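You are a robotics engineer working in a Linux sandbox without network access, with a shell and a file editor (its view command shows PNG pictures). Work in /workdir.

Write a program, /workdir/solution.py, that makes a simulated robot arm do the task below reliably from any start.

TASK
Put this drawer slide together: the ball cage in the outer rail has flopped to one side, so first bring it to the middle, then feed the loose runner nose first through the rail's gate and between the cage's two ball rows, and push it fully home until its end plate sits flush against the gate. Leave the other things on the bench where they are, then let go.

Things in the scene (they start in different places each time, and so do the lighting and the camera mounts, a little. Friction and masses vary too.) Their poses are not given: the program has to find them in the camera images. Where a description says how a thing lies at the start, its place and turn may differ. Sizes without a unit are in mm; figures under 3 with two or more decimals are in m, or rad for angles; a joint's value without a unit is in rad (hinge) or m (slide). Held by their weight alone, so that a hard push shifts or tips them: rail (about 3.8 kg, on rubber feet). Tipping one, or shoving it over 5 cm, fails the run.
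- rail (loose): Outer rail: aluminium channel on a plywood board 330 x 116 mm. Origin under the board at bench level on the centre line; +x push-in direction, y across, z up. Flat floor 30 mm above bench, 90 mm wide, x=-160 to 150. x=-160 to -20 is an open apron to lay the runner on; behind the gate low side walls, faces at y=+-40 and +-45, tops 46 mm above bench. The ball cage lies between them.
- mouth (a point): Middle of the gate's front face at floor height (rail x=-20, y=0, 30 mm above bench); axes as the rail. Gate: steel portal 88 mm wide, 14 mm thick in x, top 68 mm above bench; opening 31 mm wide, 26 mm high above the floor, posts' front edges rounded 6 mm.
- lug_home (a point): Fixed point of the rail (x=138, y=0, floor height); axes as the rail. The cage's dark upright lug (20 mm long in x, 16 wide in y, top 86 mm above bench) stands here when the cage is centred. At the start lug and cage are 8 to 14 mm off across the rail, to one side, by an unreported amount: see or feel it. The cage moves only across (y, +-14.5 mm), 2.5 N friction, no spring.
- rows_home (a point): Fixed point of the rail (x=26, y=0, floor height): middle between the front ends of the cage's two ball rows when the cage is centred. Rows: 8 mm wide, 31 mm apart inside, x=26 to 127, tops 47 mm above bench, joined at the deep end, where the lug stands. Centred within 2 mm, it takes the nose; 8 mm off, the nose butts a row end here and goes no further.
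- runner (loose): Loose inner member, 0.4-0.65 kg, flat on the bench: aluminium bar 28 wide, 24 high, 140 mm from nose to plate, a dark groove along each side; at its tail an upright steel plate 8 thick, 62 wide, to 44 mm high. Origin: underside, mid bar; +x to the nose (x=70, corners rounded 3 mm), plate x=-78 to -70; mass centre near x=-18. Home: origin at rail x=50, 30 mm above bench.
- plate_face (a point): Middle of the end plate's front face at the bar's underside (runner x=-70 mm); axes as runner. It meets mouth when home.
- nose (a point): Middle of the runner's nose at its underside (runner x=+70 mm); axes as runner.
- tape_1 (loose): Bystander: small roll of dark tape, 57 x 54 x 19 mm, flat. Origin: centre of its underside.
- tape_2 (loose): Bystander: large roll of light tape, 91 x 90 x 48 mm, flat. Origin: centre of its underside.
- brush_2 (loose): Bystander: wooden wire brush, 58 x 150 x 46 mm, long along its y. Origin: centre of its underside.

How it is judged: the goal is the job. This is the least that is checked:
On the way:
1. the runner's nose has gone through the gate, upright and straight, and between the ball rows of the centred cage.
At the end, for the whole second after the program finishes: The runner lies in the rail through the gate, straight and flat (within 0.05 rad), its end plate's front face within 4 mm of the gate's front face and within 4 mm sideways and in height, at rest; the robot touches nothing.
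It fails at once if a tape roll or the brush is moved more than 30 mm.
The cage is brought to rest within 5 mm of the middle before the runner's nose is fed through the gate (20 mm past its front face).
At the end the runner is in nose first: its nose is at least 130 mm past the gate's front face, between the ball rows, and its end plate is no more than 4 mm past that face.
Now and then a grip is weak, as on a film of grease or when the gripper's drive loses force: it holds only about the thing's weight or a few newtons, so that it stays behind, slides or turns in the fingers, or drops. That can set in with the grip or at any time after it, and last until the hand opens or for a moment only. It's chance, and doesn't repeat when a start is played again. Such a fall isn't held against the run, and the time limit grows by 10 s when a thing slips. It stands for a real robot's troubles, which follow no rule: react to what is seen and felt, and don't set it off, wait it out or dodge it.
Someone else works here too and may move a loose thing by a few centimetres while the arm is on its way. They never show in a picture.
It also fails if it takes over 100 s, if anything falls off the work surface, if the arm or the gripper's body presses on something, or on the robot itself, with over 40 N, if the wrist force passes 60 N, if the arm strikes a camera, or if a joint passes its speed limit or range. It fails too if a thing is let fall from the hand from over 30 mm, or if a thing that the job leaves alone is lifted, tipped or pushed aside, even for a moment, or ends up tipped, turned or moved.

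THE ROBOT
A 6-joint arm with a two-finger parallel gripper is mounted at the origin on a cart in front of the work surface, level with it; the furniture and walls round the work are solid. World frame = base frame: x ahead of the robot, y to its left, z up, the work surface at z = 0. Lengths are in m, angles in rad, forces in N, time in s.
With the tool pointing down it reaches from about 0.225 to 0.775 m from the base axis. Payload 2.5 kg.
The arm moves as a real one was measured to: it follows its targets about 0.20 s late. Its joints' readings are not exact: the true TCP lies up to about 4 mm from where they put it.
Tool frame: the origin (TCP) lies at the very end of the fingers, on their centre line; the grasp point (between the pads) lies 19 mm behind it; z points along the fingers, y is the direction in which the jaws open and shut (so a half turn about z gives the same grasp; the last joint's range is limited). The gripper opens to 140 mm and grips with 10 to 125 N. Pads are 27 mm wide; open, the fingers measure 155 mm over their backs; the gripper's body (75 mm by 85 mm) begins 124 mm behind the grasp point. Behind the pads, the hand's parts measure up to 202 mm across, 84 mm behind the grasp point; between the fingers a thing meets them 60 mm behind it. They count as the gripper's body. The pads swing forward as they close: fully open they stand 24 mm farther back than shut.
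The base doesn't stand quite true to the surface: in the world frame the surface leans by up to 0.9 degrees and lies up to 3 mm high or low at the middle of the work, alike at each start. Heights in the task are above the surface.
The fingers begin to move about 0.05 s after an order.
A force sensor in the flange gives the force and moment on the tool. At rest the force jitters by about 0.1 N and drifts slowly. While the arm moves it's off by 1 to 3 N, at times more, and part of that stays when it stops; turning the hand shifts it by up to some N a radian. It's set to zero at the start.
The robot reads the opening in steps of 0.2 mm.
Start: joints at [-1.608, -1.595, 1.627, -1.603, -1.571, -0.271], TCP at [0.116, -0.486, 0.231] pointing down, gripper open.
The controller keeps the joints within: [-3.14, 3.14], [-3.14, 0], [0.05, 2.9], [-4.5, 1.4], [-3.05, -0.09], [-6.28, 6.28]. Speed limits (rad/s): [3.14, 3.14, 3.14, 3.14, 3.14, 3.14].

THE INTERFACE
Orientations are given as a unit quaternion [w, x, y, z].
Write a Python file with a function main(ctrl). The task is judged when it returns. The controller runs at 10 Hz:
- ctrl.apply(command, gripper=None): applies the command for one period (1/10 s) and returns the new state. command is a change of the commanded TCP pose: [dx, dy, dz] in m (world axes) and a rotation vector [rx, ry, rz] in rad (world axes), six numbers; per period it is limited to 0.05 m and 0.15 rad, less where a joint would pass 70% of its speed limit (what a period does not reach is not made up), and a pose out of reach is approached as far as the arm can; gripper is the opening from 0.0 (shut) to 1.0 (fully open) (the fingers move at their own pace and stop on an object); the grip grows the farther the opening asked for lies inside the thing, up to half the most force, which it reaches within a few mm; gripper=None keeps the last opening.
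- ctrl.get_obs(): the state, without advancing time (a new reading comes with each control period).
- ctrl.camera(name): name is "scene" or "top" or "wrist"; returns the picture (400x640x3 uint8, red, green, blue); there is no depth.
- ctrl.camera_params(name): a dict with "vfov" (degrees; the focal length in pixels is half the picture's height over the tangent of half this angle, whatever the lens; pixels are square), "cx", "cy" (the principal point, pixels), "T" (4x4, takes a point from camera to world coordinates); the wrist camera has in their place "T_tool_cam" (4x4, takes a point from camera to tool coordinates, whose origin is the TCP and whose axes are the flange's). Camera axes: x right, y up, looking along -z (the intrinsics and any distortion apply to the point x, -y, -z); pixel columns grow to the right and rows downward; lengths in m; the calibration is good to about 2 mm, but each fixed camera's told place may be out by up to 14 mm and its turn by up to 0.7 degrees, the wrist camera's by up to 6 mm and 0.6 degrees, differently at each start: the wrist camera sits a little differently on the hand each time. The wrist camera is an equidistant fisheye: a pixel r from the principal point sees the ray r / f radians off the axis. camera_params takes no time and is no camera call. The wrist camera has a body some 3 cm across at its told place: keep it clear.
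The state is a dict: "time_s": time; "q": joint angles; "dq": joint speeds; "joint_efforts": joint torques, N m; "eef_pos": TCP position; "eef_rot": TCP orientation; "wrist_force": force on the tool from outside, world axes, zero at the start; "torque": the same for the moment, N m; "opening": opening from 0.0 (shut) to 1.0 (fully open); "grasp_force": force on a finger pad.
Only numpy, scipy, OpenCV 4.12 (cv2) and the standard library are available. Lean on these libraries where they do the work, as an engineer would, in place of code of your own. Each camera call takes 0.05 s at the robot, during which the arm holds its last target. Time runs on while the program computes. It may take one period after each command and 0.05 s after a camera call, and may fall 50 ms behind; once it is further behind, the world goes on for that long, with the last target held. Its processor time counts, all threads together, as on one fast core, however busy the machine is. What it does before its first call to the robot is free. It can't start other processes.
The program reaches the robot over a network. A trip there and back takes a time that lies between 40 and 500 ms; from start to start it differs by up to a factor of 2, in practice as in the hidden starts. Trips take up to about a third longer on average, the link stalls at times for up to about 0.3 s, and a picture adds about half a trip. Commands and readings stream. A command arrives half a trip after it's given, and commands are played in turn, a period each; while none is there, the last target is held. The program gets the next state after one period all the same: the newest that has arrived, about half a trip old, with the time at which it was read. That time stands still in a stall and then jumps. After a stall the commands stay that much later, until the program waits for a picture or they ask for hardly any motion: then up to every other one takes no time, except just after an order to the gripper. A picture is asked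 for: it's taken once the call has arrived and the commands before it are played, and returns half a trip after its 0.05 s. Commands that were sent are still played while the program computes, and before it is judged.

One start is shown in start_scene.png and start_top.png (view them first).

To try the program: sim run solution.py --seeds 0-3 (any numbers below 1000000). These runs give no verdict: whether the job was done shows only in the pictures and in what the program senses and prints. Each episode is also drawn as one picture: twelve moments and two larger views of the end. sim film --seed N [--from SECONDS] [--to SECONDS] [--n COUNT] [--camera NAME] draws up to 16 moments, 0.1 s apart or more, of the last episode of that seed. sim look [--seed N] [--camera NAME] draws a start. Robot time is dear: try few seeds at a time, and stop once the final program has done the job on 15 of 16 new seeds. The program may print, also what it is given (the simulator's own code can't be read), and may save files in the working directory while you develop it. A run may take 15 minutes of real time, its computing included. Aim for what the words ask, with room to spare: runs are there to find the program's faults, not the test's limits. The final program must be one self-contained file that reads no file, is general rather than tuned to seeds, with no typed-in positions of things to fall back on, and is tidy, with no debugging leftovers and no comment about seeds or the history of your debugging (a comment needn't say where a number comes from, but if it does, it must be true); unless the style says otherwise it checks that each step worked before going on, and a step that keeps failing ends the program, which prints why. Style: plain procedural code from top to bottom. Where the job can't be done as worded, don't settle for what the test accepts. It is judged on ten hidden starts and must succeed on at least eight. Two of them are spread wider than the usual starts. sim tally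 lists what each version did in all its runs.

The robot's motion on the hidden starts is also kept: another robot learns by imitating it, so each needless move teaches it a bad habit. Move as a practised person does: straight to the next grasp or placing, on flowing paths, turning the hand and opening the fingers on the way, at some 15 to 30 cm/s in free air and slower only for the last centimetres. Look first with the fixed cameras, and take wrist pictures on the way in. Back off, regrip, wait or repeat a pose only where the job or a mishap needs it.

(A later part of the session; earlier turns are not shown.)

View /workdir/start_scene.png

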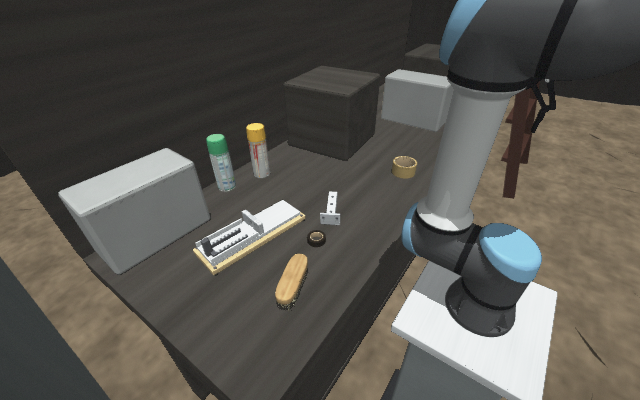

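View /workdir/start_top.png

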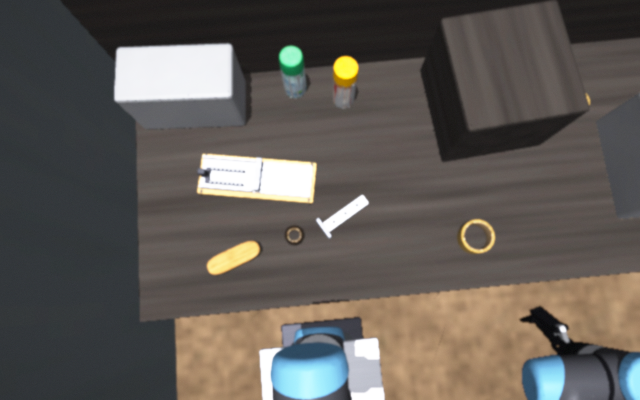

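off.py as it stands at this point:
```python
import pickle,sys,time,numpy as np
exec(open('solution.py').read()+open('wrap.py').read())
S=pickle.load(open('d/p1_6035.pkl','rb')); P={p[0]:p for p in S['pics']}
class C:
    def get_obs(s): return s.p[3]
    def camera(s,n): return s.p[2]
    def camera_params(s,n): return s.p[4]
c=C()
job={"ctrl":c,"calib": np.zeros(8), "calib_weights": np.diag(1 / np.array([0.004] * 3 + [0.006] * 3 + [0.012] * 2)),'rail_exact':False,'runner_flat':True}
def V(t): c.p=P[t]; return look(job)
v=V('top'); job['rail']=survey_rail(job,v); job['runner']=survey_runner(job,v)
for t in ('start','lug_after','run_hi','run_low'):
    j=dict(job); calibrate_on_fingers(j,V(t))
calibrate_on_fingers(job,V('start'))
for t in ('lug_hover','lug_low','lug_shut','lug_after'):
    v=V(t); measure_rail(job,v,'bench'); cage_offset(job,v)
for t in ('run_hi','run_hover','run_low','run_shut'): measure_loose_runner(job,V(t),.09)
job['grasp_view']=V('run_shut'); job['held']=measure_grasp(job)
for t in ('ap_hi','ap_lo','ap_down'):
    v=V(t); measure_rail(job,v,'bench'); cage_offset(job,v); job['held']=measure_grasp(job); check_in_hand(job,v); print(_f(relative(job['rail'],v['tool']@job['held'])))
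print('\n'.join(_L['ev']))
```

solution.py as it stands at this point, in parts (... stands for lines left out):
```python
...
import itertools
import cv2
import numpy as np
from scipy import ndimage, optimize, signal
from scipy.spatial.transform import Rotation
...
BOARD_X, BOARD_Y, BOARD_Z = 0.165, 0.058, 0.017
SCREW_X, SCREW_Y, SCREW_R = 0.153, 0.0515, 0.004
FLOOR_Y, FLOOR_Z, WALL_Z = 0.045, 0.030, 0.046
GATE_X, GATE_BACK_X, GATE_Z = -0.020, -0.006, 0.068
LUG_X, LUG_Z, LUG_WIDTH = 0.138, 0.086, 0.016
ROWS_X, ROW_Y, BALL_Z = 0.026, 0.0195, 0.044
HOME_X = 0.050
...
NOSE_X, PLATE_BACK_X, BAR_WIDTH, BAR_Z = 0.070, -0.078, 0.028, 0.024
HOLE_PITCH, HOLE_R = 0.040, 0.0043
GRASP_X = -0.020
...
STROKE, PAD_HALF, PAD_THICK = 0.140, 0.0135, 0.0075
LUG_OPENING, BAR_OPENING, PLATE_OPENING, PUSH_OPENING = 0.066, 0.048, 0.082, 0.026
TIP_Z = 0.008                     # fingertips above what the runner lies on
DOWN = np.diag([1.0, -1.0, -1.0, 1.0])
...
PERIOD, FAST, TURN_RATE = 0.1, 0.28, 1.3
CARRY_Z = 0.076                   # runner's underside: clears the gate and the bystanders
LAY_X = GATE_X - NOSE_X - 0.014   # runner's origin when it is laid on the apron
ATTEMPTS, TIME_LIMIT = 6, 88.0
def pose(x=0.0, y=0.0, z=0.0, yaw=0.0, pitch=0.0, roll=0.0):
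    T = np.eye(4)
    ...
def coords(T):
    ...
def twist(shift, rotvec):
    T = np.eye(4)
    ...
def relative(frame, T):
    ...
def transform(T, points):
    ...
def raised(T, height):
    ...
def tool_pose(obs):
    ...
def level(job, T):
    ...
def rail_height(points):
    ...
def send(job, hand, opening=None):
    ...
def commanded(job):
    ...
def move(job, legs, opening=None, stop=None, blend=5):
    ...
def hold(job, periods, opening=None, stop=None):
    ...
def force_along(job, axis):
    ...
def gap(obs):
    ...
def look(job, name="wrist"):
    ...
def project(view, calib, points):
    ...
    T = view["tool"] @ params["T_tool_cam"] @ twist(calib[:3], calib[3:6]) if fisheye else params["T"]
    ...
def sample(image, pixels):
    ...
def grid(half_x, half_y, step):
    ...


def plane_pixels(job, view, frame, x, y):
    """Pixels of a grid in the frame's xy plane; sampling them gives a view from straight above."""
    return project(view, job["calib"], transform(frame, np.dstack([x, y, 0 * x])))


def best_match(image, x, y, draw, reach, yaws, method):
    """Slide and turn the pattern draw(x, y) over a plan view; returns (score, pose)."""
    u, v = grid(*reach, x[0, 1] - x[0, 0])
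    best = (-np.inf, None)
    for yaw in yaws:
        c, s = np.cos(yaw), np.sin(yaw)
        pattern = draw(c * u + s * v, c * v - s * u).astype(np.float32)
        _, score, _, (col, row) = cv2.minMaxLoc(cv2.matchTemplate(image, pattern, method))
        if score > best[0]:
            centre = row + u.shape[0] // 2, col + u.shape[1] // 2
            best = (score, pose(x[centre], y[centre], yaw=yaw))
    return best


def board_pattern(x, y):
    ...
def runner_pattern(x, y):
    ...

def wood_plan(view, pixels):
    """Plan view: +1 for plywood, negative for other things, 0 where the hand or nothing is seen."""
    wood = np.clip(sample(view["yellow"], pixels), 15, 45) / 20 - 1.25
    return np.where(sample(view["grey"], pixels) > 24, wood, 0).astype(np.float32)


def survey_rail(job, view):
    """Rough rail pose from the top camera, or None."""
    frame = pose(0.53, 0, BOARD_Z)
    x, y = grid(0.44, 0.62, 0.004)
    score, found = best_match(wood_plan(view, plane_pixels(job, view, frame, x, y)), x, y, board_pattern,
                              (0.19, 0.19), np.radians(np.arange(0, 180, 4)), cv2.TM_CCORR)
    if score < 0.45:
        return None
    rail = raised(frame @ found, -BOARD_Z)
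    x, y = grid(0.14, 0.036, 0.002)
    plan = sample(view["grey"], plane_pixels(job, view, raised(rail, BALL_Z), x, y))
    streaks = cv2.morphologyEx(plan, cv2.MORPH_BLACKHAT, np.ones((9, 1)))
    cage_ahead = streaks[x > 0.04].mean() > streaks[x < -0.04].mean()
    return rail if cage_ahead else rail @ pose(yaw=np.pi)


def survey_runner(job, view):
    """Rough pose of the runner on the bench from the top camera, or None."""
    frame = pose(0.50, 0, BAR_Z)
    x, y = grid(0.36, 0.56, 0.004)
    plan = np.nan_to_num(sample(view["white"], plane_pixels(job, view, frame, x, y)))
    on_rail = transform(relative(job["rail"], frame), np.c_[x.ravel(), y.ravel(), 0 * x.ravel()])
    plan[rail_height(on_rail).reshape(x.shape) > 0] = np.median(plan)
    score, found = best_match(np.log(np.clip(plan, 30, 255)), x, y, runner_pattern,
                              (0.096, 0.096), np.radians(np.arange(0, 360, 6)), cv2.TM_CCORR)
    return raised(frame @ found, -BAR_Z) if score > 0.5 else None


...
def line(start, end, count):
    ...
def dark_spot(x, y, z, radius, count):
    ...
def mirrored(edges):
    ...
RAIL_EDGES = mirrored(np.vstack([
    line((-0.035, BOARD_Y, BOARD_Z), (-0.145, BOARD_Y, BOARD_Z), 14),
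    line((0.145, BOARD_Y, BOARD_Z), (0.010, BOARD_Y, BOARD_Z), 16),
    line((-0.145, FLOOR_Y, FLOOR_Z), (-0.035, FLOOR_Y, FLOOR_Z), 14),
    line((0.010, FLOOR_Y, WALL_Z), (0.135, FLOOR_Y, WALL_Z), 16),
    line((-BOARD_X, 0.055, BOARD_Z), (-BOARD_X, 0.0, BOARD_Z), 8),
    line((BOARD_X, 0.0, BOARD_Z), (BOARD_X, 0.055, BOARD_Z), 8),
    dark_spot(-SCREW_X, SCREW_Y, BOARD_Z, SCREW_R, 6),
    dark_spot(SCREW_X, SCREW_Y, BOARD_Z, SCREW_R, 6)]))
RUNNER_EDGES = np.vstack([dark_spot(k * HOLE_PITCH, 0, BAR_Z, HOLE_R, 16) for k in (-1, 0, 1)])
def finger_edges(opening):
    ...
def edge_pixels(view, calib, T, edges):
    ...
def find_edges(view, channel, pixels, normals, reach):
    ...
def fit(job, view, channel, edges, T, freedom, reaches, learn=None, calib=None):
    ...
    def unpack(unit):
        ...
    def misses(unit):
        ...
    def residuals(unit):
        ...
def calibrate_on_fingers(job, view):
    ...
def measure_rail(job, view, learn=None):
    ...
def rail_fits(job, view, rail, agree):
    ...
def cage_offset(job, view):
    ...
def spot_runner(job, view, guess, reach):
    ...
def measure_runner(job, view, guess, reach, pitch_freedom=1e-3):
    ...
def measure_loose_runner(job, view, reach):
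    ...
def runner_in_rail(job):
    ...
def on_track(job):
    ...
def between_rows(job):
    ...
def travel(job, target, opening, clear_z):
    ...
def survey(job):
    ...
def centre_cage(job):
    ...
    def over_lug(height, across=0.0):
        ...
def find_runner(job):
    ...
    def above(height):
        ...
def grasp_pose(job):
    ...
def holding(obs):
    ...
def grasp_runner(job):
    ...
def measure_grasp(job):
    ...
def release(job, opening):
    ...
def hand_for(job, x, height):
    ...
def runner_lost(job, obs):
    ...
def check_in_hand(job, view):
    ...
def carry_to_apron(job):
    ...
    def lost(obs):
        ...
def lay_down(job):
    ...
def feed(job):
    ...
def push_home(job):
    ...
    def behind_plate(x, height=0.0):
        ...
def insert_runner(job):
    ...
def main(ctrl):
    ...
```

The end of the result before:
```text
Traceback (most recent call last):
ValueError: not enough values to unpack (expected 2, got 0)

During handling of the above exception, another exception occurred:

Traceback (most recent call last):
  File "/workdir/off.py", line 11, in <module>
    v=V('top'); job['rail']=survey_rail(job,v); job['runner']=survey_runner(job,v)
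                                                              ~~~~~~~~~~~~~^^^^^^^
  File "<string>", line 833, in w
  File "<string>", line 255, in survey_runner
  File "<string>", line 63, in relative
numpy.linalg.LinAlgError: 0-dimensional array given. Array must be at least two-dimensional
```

```bash
cd /workdir; wc -l solution.py; cat > t.py <<'E'
import pickle
from solution import *
S=pickle.load(open('d/p1_6035.pkl','rb')); p=S['pics'][0]
class C:
    def get_obs(s): return p[3]
    def camera(s,n): return p[2]
    def camera_params(s,n): return p[4]
job={'ctrl':C(),'calib':np.zeros(8)}; v=look(job)
x,y=grid(.44,.62,.004); pl=wood_plan(v,plane_pixels(job,v,pose(.53,0,BOARD_Z),x,y))
s,f=best_match(pl,x,y,board_pattern,(.19,.19),np.radians(np.arange(0,180,4)),cv2.TM_CCORR); print(s,coords(f))
a=cv2.resize(p[2][130:260,200:400,::-1],None,fx=5,fy=5,interpolation=cv2.INTER_NEAREST); b=cv2.resize(np.clip(v['yellow'][130:260,200:400]*3,0,255).astype(np.uint8),None,fx=5,fy=5,interpolation=cv2.INTER_NEAREST)
cv2.imwrite('m.png',np.vstack([a,np.dstack([b]*3)])); print(v['yellow'][140:210,330])
E
python3 t.py
```

View /workdir/m.png

```text
820 solution.py
0.3915218412876129 [-0.024       0.048       0.          1.32645023  0.          0.        ]
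[19. 17. 17. 19. 20. 18. 18. 20. 20. 19. 17. 18. 17. 19. 17. 19. 19. 21.
 40. 82. 76. 42. 15.  2.  0.  0.  0.  0.  0.  0.  0.  0.  0.  0.  0.  0.
  0.  0.  0.  0.  0.  0.  0.  0.  0.  0.  0.  0.  0.  0.  0.  0.  0.  0.
  1. 10. 35. 41. 43. 59. 87. 83. 39. 21. 18. 17. 18. 19. 18. 19.]
```

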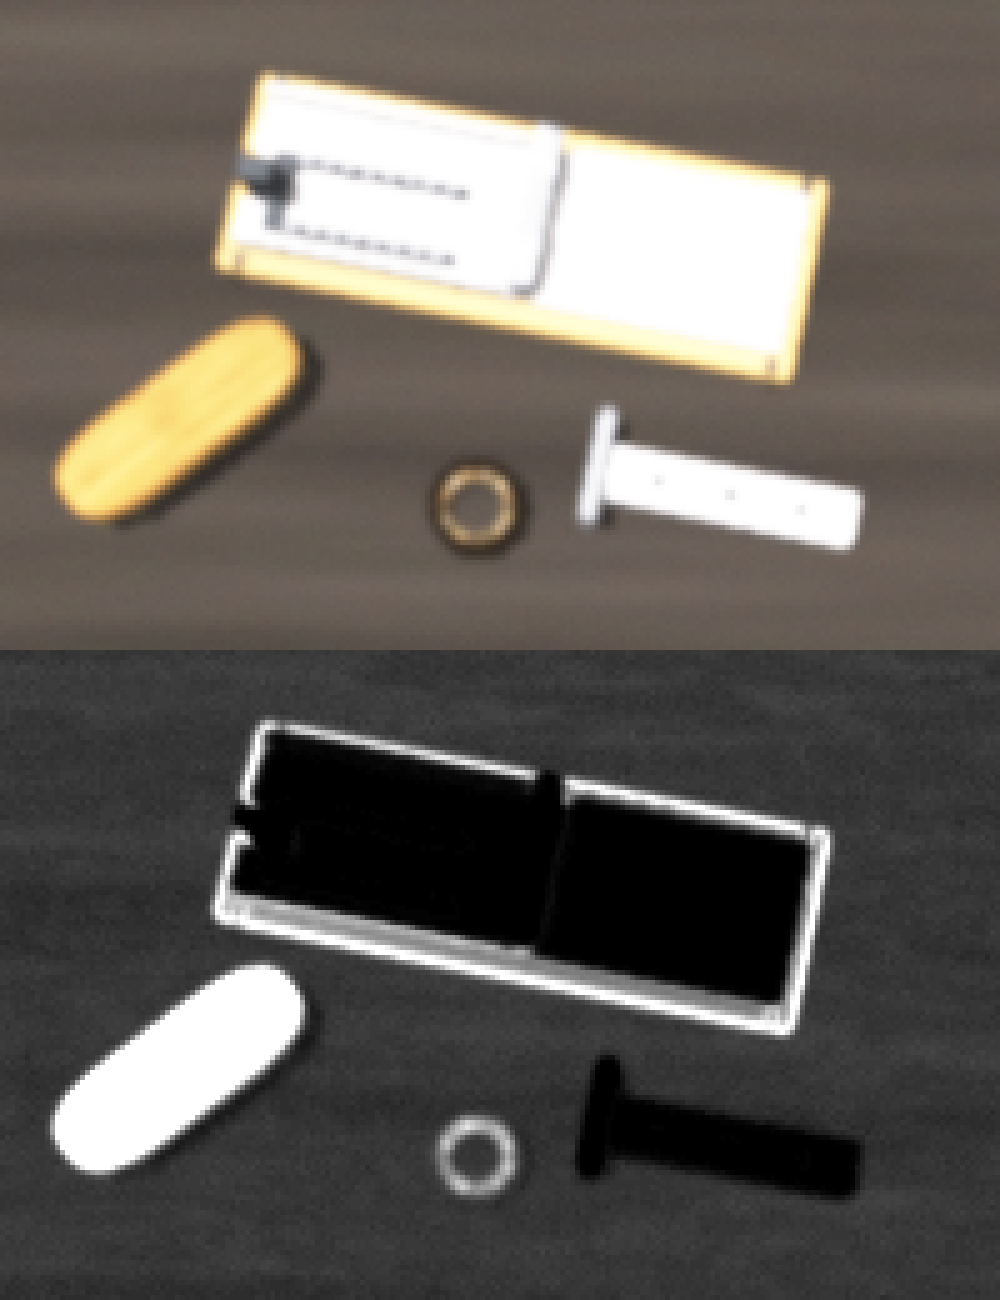

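```bash
cd /workdir; python3 - <<'E'
s=open('solution.py').read()
s=s.replace('''    score, found = best_match(wood_plan(view, plane_pixels(job, view, frame, x, y)), x, y, board_pattern,
                              (0.19, 0.19), np.radians(np.arange(0, 180, 4)), cv2.TM_CCORR)
    if score < 0.45:''','''    pixels = plane_pixels(job, view, frame, x, y)
    plan = wood_plan(view, pixels) + bright_plan(view, "grey", pixels)
    score, found = best_match(plan, x, y, board_pattern, (0.19, 0.19), np.radians(np.arange(0, 180, 4)))
    if score < 0.7:''')
s=s.replace('''def survey_rail(''','''def bright_plan(view, channel, pixels):
    """Plan view: 0 for the dark bench, rising to 1 for bright things."""
    image = view[channel]
    return np.nan_to_num(np.clip(sample(image, pixels) / np.median(image) - 1.2, 0, 1)).astype(np.float32)


def survey_rail(''')
s=s.replace('''    plan = np.nan_to_num(sample(view["white"], plane_pixels(job, view, frame, x, y)))
''','''    plan = bright_plan(view, "white", plane_pixels(job, view, frame, x, y))
''').replace('''> 0] = np.median(plan)
    score, found = best_match(np.log(np.clip(plan, 30, 255)), x, y, runner_pattern,
                              (0.096, 0.096), np.radians(np.arange(0, 360, 6)), cv2.TM_CCORR)''','''> 0] = 0
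    score, found = best_match(plan, x, y, runner_pattern, (0.096, 0.096), np.radians(np.arange(0, 360, 6)))''')
s=s.replace("reach, yaws, method)","reach, yaws)").replace("pattern, method))","pattern, cv2.TM_CCORR))").replace('''19, 2)),
                              cv2.TM_CCORR)''','19, 2)))')
open('solution.py','w').write(s)
E
python3 off.py; for s in $(seq 6 29); do sim look --seed $s --camera top; done | tail -1
```

```text
[-105.9 -5.5 97.6 | -1.64 0.49 1.17]
[-105.0 -4.5 43.4 | -1.68 0.42 1.13]
[-105.2 -5.8 30.2 | -1.68 0.47 0.84]
  0.1 survey_rail -> [610.0 24.0 0.0 | 76.00 0.00 0.00]  (159ms)
  0.1 survey_runner -> [448.0 -92.0 0.0 | -102.00 0.00 0.00]  (116ms)
  0.5 calibrate_on_fingers -> True cal -1.1 5.0 -1.6 | -0.14 0.04 -0.32 0.00 0.00 (84ms)
 12.1 calibrate_on_fingers -> True cal -1.3 4.8 -0.3 | 0.01 0.03 -0.12 0.00 0.00 (81ms)
 14.8 calibrate_on_fingers -> True cal -0.8 4.5 -2.4 | 0.00 0.11 -0.34 0.00 0.00 (76ms)
 17.9 calibrate_on_fingers -> True cal -1.0 4.0 0.7 | 0.03 0.05 -0.50 0.00 0.00 (59ms)
  0.5 calibrate_on_fingers -> True cal -1.1 5.0 -1.6 | -0.14 0.04 -0.32 0.00 0.00 (76ms)
  7.5 measure_rail -> True [599.6 25.5 4.9 | 79.17 -0.39 -1.06]cal -1.9 4.8 -1.5 | -0.08 -0.16 -0.31 0.18 -1.11 tool_y -8.8 (325ms)
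  7.5 cage_offset -> 13.00mm  (15ms)
  8.8 measure_rail -> True [599.2 25.1 4.0 | 79.13 -0.41 -1.06]cal -1.9 4.8 -1.4 | -0.07 -0.16 -0.31 0.20 -1.12 tool_y -8.0 (66ms)
  8.8 cage_offset -> 13.00mm  (7ms)
 10.4 measure_rail -> True [599.2 25.0 4.0 | 79.14 -0.49 -1.10]cal -1.9 4.7 -1.4 | -0.05 -0.17 -0.31 0.28 -1.17 tool_y -8.1 (54ms)
 10.4 cage_offset -> -8.00mm  (10ms)
 12.1 measure_rail -> True [599.5 25.2 5.3 | 79.20 -0.50 -1.12]cal -1.9 4.7 -1.4 | -0.05 -0.17 -0.31 0.28 -1.20 tool_y -9.3 (56ms)
 12.1 cage_offset -> -8.50mm  (12ms)
 14.8 measure_loose_runner -> True [445.2 -92.2 -0.6 | -101.14 0.51 1.12] in rail [-144.3 129.7 -2.1 | 179.65 0.00 -0.00] flat True (74ms)
 16.2 measure_loose_runner -> True [444.5 -92.7 1.1 | -100.96 0.51 1.12] in rail [-144.8 130.3 -0.5 | 179.84 0.00 -0.00] flat True (46ms)
 17.9 measure_loose_runner -> True [444.0 -93.0 1.6 | -100.91 0.51 1.12] in rail [-145.2 130.6 0.1 | 179.89 -0.00 -0.00] flat True (53ms)
 19.3 measure_loose_runner -> True [448.8 -94.7 1.7 | -103.16 0.55 1.10] in rail [-146.0 125.6 0.1 | 177.63 -0.00 -0.00] flat True (40ms)
 19.3 measure_grasp -> [29.9 0.5 6.7 | 0.79 -0.56 179.99] [29.9 -0.5 -6.7 | -0.79 0.56 -0.01] (29ms)
 26.0 measure_rail -> True [598.8 25.0 5.6 | 79.06 -0.21 -1.09]cal -2.0 3.7 -1.2 | 0.23 -0.20 -0.31 -0.00 -1.11 tool_y -4.6 (83ms)
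 26.0 cage_offset -> -8.50mm  (8ms)
 26.0 measure_grasp -> [30.1 0.5 6.5 | 0.79 -0.26 180.00] [30.1 -0.5 -6.5 | -0.79 0.26 -0.00] (37ms)
 26.0 check_in_hand -> True [30.1 -0.5 -6.5 | -0.79 0.26 -0.00] flat True (41ms)
 27.4 measure_rail -> True [598.5 24.0 4.8 | 79.11 -0.17 -1.06]cal -2.1 3.6 -1.2 | 0.26 -0.23 -0.31 -0.03 -1.08 tool_y -3.6 (99ms)
 27.4 cage_offset -> None  (6ms)
 27.4 measure_grasp -> [30.1 0.5 6.5 | 0.78 -0.23 180.00] [30.1 -0.5 -6.5 | -0.78 0.23 -0.00] (34ms)
 27.4 check_in_hand -> True [30.1 -0.5 -6.5 | -0.78 0.23 -0.00] flat True (33ms)
 34.1 measure_rail -> True [598.3 24.0 4.4 | 79.12 -0.18 -1.05]cal -2.2 3.6 -1.2 | 0.25 -0.24 -0.31 -0.02 -1.06 tool_y -4.9 (64ms)
 34.1 cage_offset -> None  (6ms)
 34.1 measure_grasp -> [30.1 0.5 6.5 | 0.78 -0.24 180.00] [30.1 -0.5 -6.5 | -0.78 0.24 -0.00] (33ms)
 34.1 check_in_hand -> True [30.1 -0.5 -6.5 | -0.78 0.24 -0.00] flat True (33ms)
picture: /workdir/pics/look_32.png
```

```bash
cd /workdir; cat > t.py <<'E'
import pickle
import solution as s
from solution import *
S=pickle.load(open('d/p1_6035.pkl','rb')); p=S['pics'][0]
bm=s.best_match; sc=[]
def b(*a):
    r=bm(*a); sc.append(round(r[0],2)); return r
s.best_match=b; I=[]
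for i in [1,2,3,4,5,6]+list(range(9,33)):
    im=cv2.imread(f'pics/look_{i}.png')
    class C:
        def get_obs(s): return p[3]
        def camera(s,n): return im[...,::-1]
        def camera_params(s,n): return p[4]
    job={'ctrl':C(),'calib':np.zeros(8)}; v=look(job); job['rail']=survey_rail(job,v); r=survey_runner(job,v)
    for T,L in((job['rail'],.15),(r,.07)):
        u=project(v,job['calib'],transform(T,[[-L,0,.02],[L,0,.02]])).astype(int); cv2.arrowedLine(im,u[0],u[1],(0,0,255),1)
    cv2.putText(im,str(sc[-2:]),(170,110),0,.5,(0,255,0)); I.append(im[90:300,160:520])
cv2.imwrite('m.png',np.vstack([np.hstack(I[i:i+5]) for i in range(0,30,5)]))
E
python3 t.py
```

View /workdir/m.png

```bash
cd /workdir; cat > go.sh <<'E'
cat solution.py wrap.py > dev.py; sim run dev.py --seeds $1 | tee last.txt
if [ -n "$2" ]; then for t in $(grep -o 'tag [0-9]*' last.txt | cut -c5-); do echo == $t; cat d/r_$t.txt; done; fi
E
sh go.sh 0-1 v
```

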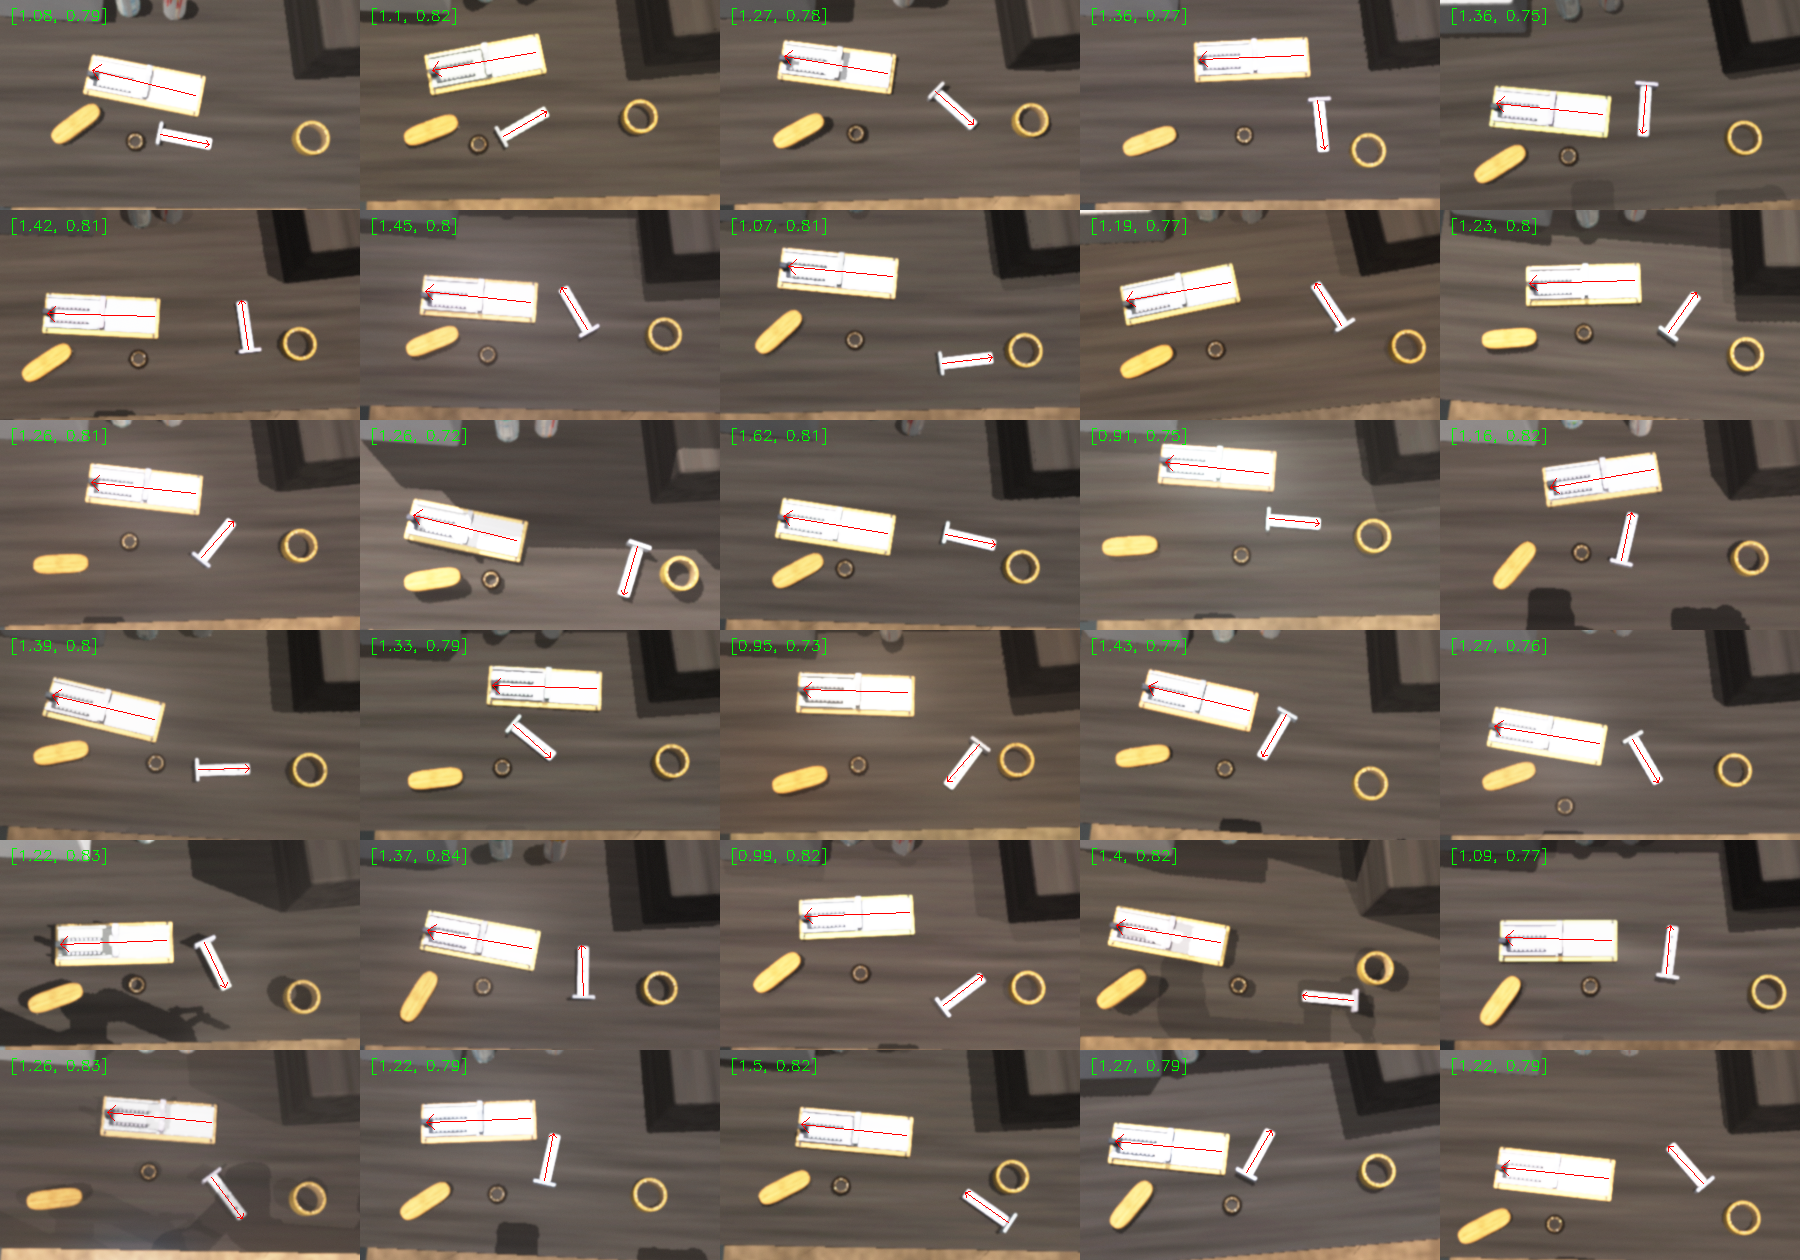

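```text
seed 0: ran (29.6 s, 0.52 s of it while the program computed)
  peaks (forces smoothed over 0.04 s; joint_speed as a share of its limit): {'wrist_N': 31.15, 'joint_speed': 0.42}
  printed:
    tag 29064
     22.7 push_home -> the runner is not home  (353ms)
    Trouble: the runner is not home
     23.9 grasp_runner -> the runner lies where the fingers cannot get at it  (228ms)
    Trouble: the runner lies where the fingers cannot get at it
     25.0 grasp_runner -> the runner lies where the fingers cannot get at it  (198ms)
    Trouble: the runner lies where the fingers cannot get at it
     26.1 grasp_runner -> the runner lies where the fingers cannot get at it  (204ms)
    Trouble: the runner lies where the fingers cannot get at it
     27.2 grasp_runner -> the runner lies where the fingers cannot get at it  (236ms)
    Trouble: the runner lies where the fingers cannot get at it
     28.3 grasp_runner -> the runner lies where the fingers cannot get at it  (225ms)
    Trouble: the runner lies where the fingers cannot get at it
    Stopped: the runner lies where the fingers cannot get at it
seed 1: ran (30.92 s, 0.42 s of it while the program computed)
  peaks (forces smoothed over 0.04 s; joint_speed as a share of its limit): {'wrist_N': 27.48, 'joint_speed': 0.41}
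  printed:
    tag 65705
     17.9 feed -> the nose has not reached the ball rows  (265ms)
    Trouble: the nose has not reached the ball rows
     21.3 grasp_runner -> the runner lies where the fingers cannot get at it  (428ms)
    Trouble: the runner lies where the fingers cannot get at it
     24.6 grasp_runner -> the wrist camera does not show the runner  (458ms)
    Trouble: the wrist camera does not show the runner
     25.7 grasp_runner -> the runner lies where the fingers cannot get at it  (265ms)
    Trouble: the runner lies where the fingers cannot get at it
     26.6 grasp_runner -> the runner lies where the fingers cannot get at it  (209ms)
    Trouble: the runner lies where the fingers cannot get at it
     29.6 grasp_runner -> the runner lies where the fingers cannot get at it  (504ms)
    Trouble: the runner lies where the fingers cannot get at it
    Stopped: the runner lies where the fingers cannot get at it
seed 0 drawn, picture: /workdir/pics/film_4_0.png
seed 1 drawn, picture: /workdir/pics/film_4_1.png
2 run
== 29064
  0.1 survey_rail -> [610.0 24.0 0.0 | 76.00 0.00 0.00]  (115ms)
  0.2 survey_runner -> [448.0 -92.0 0.0 | -102.00 0.00 0.00]  (128ms)
  0.4 calibrate_on_fingers -> True cal -1.0 5.0 -1.7 | -0.15 0.06 -0.26 0.00 0.00 (79ms)
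  4.1 measure_rail -> True [601.1 27.3 5.1 | 79.15 -0.58 -1.14]cal -1.9 4.6 -1.4 | -0.04 -0.16 -0.25 0.35 -1.23 tool_y -14.3 (316ms)
  5.7 measure_rail -> True [599.5 24.9 4.2 | 79.24 -0.60 -1.17]cal -1.9 4.6 -1.4 | -0.04 -0.16 -0.25 0.37 -1.26 tool_y -1.4 (102ms)
  5.7 cage_offset -> -1.00mm  (11ms)
  5.8 centre_cage -> None  (697ms)
  7.7 measure_loose_runner -> True [443.7 -93.7 0.4 | -100.74 0.60 1.17] in rail [-145.6 130.9 0.4 | -179.98 0.00 -0.00] flat True (51ms)
  9.3 measure_grasp -> [19.1 0.1 8.4 | 0.03 -0.04 180.00] [19.1 -0.1 -8.4 | -0.03 0.04 -0.00] (29ms)
  9.3 grasp_runner -> None  (243ms)
 12.7 measure_rail -> True [599.4 24.2 5.1 | 78.82 -0.26 -1.04]cal -2.4 3.5 -1.2 | 0.27 -0.28 -0.24 0.05 -1.07 tool_y 2.5 (114ms)
 12.7 measure_grasp -> [19.3 0.1 8.2 | -0.00 0.31 180.00] [19.3 -0.1 -8.2 | 0.00 -0.31 -0.00] (31ms)
 12.7 cage_offset -> -1.00mm  (7ms)
 12.8 check_in_hand -> True [19.3 -0.1 -8.2 | 0.00 -0.31 -0.00] flat True (38ms)
 13.7 carry_to_apron -> None  (333ms)
 13.9 measure_rail -> True [598.4 24.2 4.7 | 79.16 -0.23 -1.06]cal -2.3 3.5 -1.2 | 0.29 -0.26 -0.25 0.02 -1.08 tool_y 0.3 (91ms)
 13.9 check_in_hand -> True [19.3 -0.1 -8.2 | 0.00 -0.31 -0.00] flat True (38ms)
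 14.7 lay_down -> None floor 0.31mm (195ms)
 17.3 measure_rail -> True [598.5 23.7 4.6 | 79.19 -0.23 -1.06]cal -2.3 3.5 -1.2 | 0.29 -0.26 -0.25 0.02 -1.08 tool_y 0.2 (28ms)
 17.3 measure_loose_runner -> True [593.6 4.0 34.8 | 79.11 -0.23 -1.06] in rail [-20.2 0.5 30.4 | -0.08 0.01 -0.00] flat True (49ms)
 17.3 feed -> None  (185ms)
 22.7 measure_rail -> True [599.0 25.7 5.0 | 79.19 -0.22 -1.06]cal -2.3 3.5 -1.2 | 0.29 -0.26 -0.25 0.02 -1.08 tool_y -0.2 (43ms)
 22.7 measure_loose_runner -> True [592.8 122.5 -26.5 | 78.39 -7.22 -1.01] in rail [93.8 24.9 -31.4 | -0.92 -6.98 0.05] flat False (160ms)
 22.7 push_home -> the runner is not home  (353ms)
 23.9 measure_loose_runner -> True [593.2 105.3 -7.9 | 78.39 -6.53 -1.03] in rail [77.1 20.8 -12.8 | -0.92 -6.29 0.03] flat False (160ms)
 23.9 grasp_runner -> the runner lies where the fingers cannot get at it  (228ms)
 25.0 measure_loose_runner -> True [591.0 92.8 -5.6 | 78.67 -5.73 -1.04] in rail [64.4 20.7 -10.5 | -0.62 -5.49 0.02] flat False (125ms)
 25.0 grasp_runner -> the runner lies where the fingers cannot get at it  (198ms)
 26.1 measure_loose_runner -> True [594.2 107.9 -4.4 | 78.47 -8.37 -1.03] in rail [79.8 20.3 -9.4 | -0.87 -8.13 0.04] flat False (135ms)
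 26.1 grasp_runner -> the runner lies where the fingers cannot get at it  (204ms)
 27.2 measure_loose_runner -> True [590.0 89.8 -18.5 | 79.19 0.31 -1.06] in rail [61.2 21.3 -23.4 | 0.02 0.53 0.00] flat False (170ms)
 27.2 grasp_runner -> the runner lies where the fingers cannot get at it  (236ms)
 28.3 measure_loose_runner -> True [593.7 106.2 -8.2 | 78.59 -7.37 -1.03] in rail [78.1 20.6 -13.2 | -0.73 -7.13 0.03] flat False (161ms)
 28.3 grasp_runner -> the runner lies where the fingers cannot get at it  (225ms)
== 65705
  0.2 survey_rail -> [626.0 68.0 0.0 | 100.00 0.00 0.00]  (169ms)
  0.2 survey_runner -> [452.0 -40.0 0.0 | -60.00 0.00 0.00]  (139ms)
  0.5 calibrate_on_fingers -> True cal 3.9 4.2 -0.8 | -0.18 -0.06 -0.18 0.00 0.00 (81ms)
  4.3 measure_rail -> True [635.5 53.1 4.6 | 100.65 -0.49 -1.70]cal 2.7 3.9 -0.5 | -0.10 -0.37 -0.16 0.80 -1.58 tool_y 7.6 (332ms)
  6.2 measure_rail -> True [636.0 52.5 4.1 | 100.63 -0.47 -1.60]cal 2.7 3.9 -0.5 | -0.10 -0.35 -0.16 0.76 -1.49 tool_y 0.6 (78ms)
  6.2 cage_offset -> 1.00mm  (7ms)
  6.3 centre_cage -> None  (631ms)
  8.2 measure_loose_runner -> True [461.4 -56.0 1.8 | -60.46 -0.07 1.67] in rail [-74.5 191.6 3.6 | -161.08 -0.00 0.00] flat True (59ms)
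 10.0 measure_grasp -> [21.0 -0.1 8.8 | -0.04 -0.13 -180.00] [21.0 0.1 -8.8 | 0.04 0.13 0.00] (35ms)
 10.0 grasp_runner -> None  (275ms)
 13.3 measure_rail -> True [635.6 52.4 6.1 | 100.44 -0.06 -1.67]cal 3.0 2.6 -0.3 | 0.26 -0.29 -0.17 0.36 -1.63 tool_y 2.1 (89ms)
 13.3 measure_grasp -> [21.3 -0.0 8.6 | -0.01 0.29 180.00] [21.3 0.0 -8.6 | 0.01 -0.29 -0.00] (43ms)
 13.3 cage_offset -> 1.50mm  (7ms)
 13.4 check_in_hand -> True [21.3 0.0 -8.6 | 0.01 -0.29 -0.00] flat True (41ms)
 14.3 carry_to_apron -> None  (325ms)
 14.5 measure_rail -> True [635.2 51.6 5.6 | 100.60 -0.01 -1.72]cal 3.2 2.5 -0.3 | 0.29 -0.24 -0.18 0.33 -1.68 tool_y 0.1 (63ms)
 14.5 check_in_hand -> True [21.3 0.0 -8.6 | 0.01 -0.29 -0.00] flat True (39ms)
 15.2 lay_down -> None floor 1.03mm (176ms)
 17.9 measure_rail -> True [635.7 50.7 5.3 | 100.55 -0.01 -1.71]cal 3.2 2.5 -0.3 | 0.29 -0.24 -0.18 0.33 -1.68 tool_y 0.2 (31ms)
 17.9 measure_loose_runner -> True [637.3 135.5 17.2 | 99.73 9.19 -1.60] in rail [83.1 -17.5 11.4 | -0.55 9.23 0.13] flat False (142ms)
 17.9 feed -> the nose has not reached the ball rows  (265ms)
 19.2 measure_loose_runner -> False [637.3 135.5 17.2 | 99.73 9.19 -1.60] in rail [83.1 -17.5 11.4 | -0.55 9.23 0.13] flat False (22ms)
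 20.2 measure_loose_runner -> True [638.2 33.8 34.9 | 100.64 -0.01 -1.71] in rail [-17.0 -0.2 29.6 | 0.09 -0.00 -0.00] flat True (79ms)
 21.3 measure_loose_runner -> True [636.6 141.6 -8.1 | 99.19 1.29 -1.71] in rail [89.2 -17.1 -13.9 | -1.33 1.34 -0.00] flat False (111ms)
 21.3 grasp_runner -> the runner lies where the fingers cannot get at it  (428ms)
 22.4 measure_loose_runner -> False [636.6 141.6 -8.1 | 99.19 1.29 -1.71] in rail [89.2 -17.1 -13.9 | -1.33 1.34 -0.00] flat False (26ms)
 23.5 measure_loose_runner -> True [598.0 115.2 -14.0 | 97.17 -7.15 -1.65] in rail [70.3 25.8 -18.5 | -3.59 -7.03 0.07] flat False (159ms)
 24.6 measure_loose_runner -> False [598.0 115.2 -14.0 | 97.17 -7.15 -1.65] in rail [70.3 25.8 -18.5 | -3.59 -7.03 0.07] flat False (73ms)
 24.6 grasp_runner -> the wrist camera does not show the runner  (458ms)
 25.7 measure_loose_runner -> True [601.5 118.1 7.3 | 98.91 -12.56 -1.59] in rail [72.5 21.2 2.6 | -2.02 -12.49 0.17] flat False (191ms)
 25.7 grasp_runner -> the runner lies where the fingers cannot get at it  (265ms)
 26.6 measure_loose_runner -> True [601.1 116.6 1.1 | 99.79 -10.46 -1.67] in rail [71.2 22.1 -3.5 | -1.08 -10.41 0.07] flat False (134ms)
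 26.6 grasp_runner -> the runner lies where the fingers cannot get at it  (209ms)
 27.5 measure_loose_runner -> False [601.1 116.6 1.1 | 99.79 -10.46 -1.67] in rail [71.2 22.1 -3.5 | -1.08 -10.41 0.07] flat False (33ms)
 28.6 measure_loose_runner -> True [638.3 33.9 33.9 | 100.66 -0.01 -1.71] in rail [-16.9 -0.3 28.6 | 0.11 -0.00 -0.00] flat True (109ms)
 29.6 measure_loose_runner -> True [639.3 130.6 20.6 | 100.22 17.61 -1.54] in rail [77.9 -18.6 14.7 | 0.21 17.62 0.26] flat False (167ms)
 29.6 grasp_runner -> the runner lies where the fingers cannot get at it  (504ms)
```

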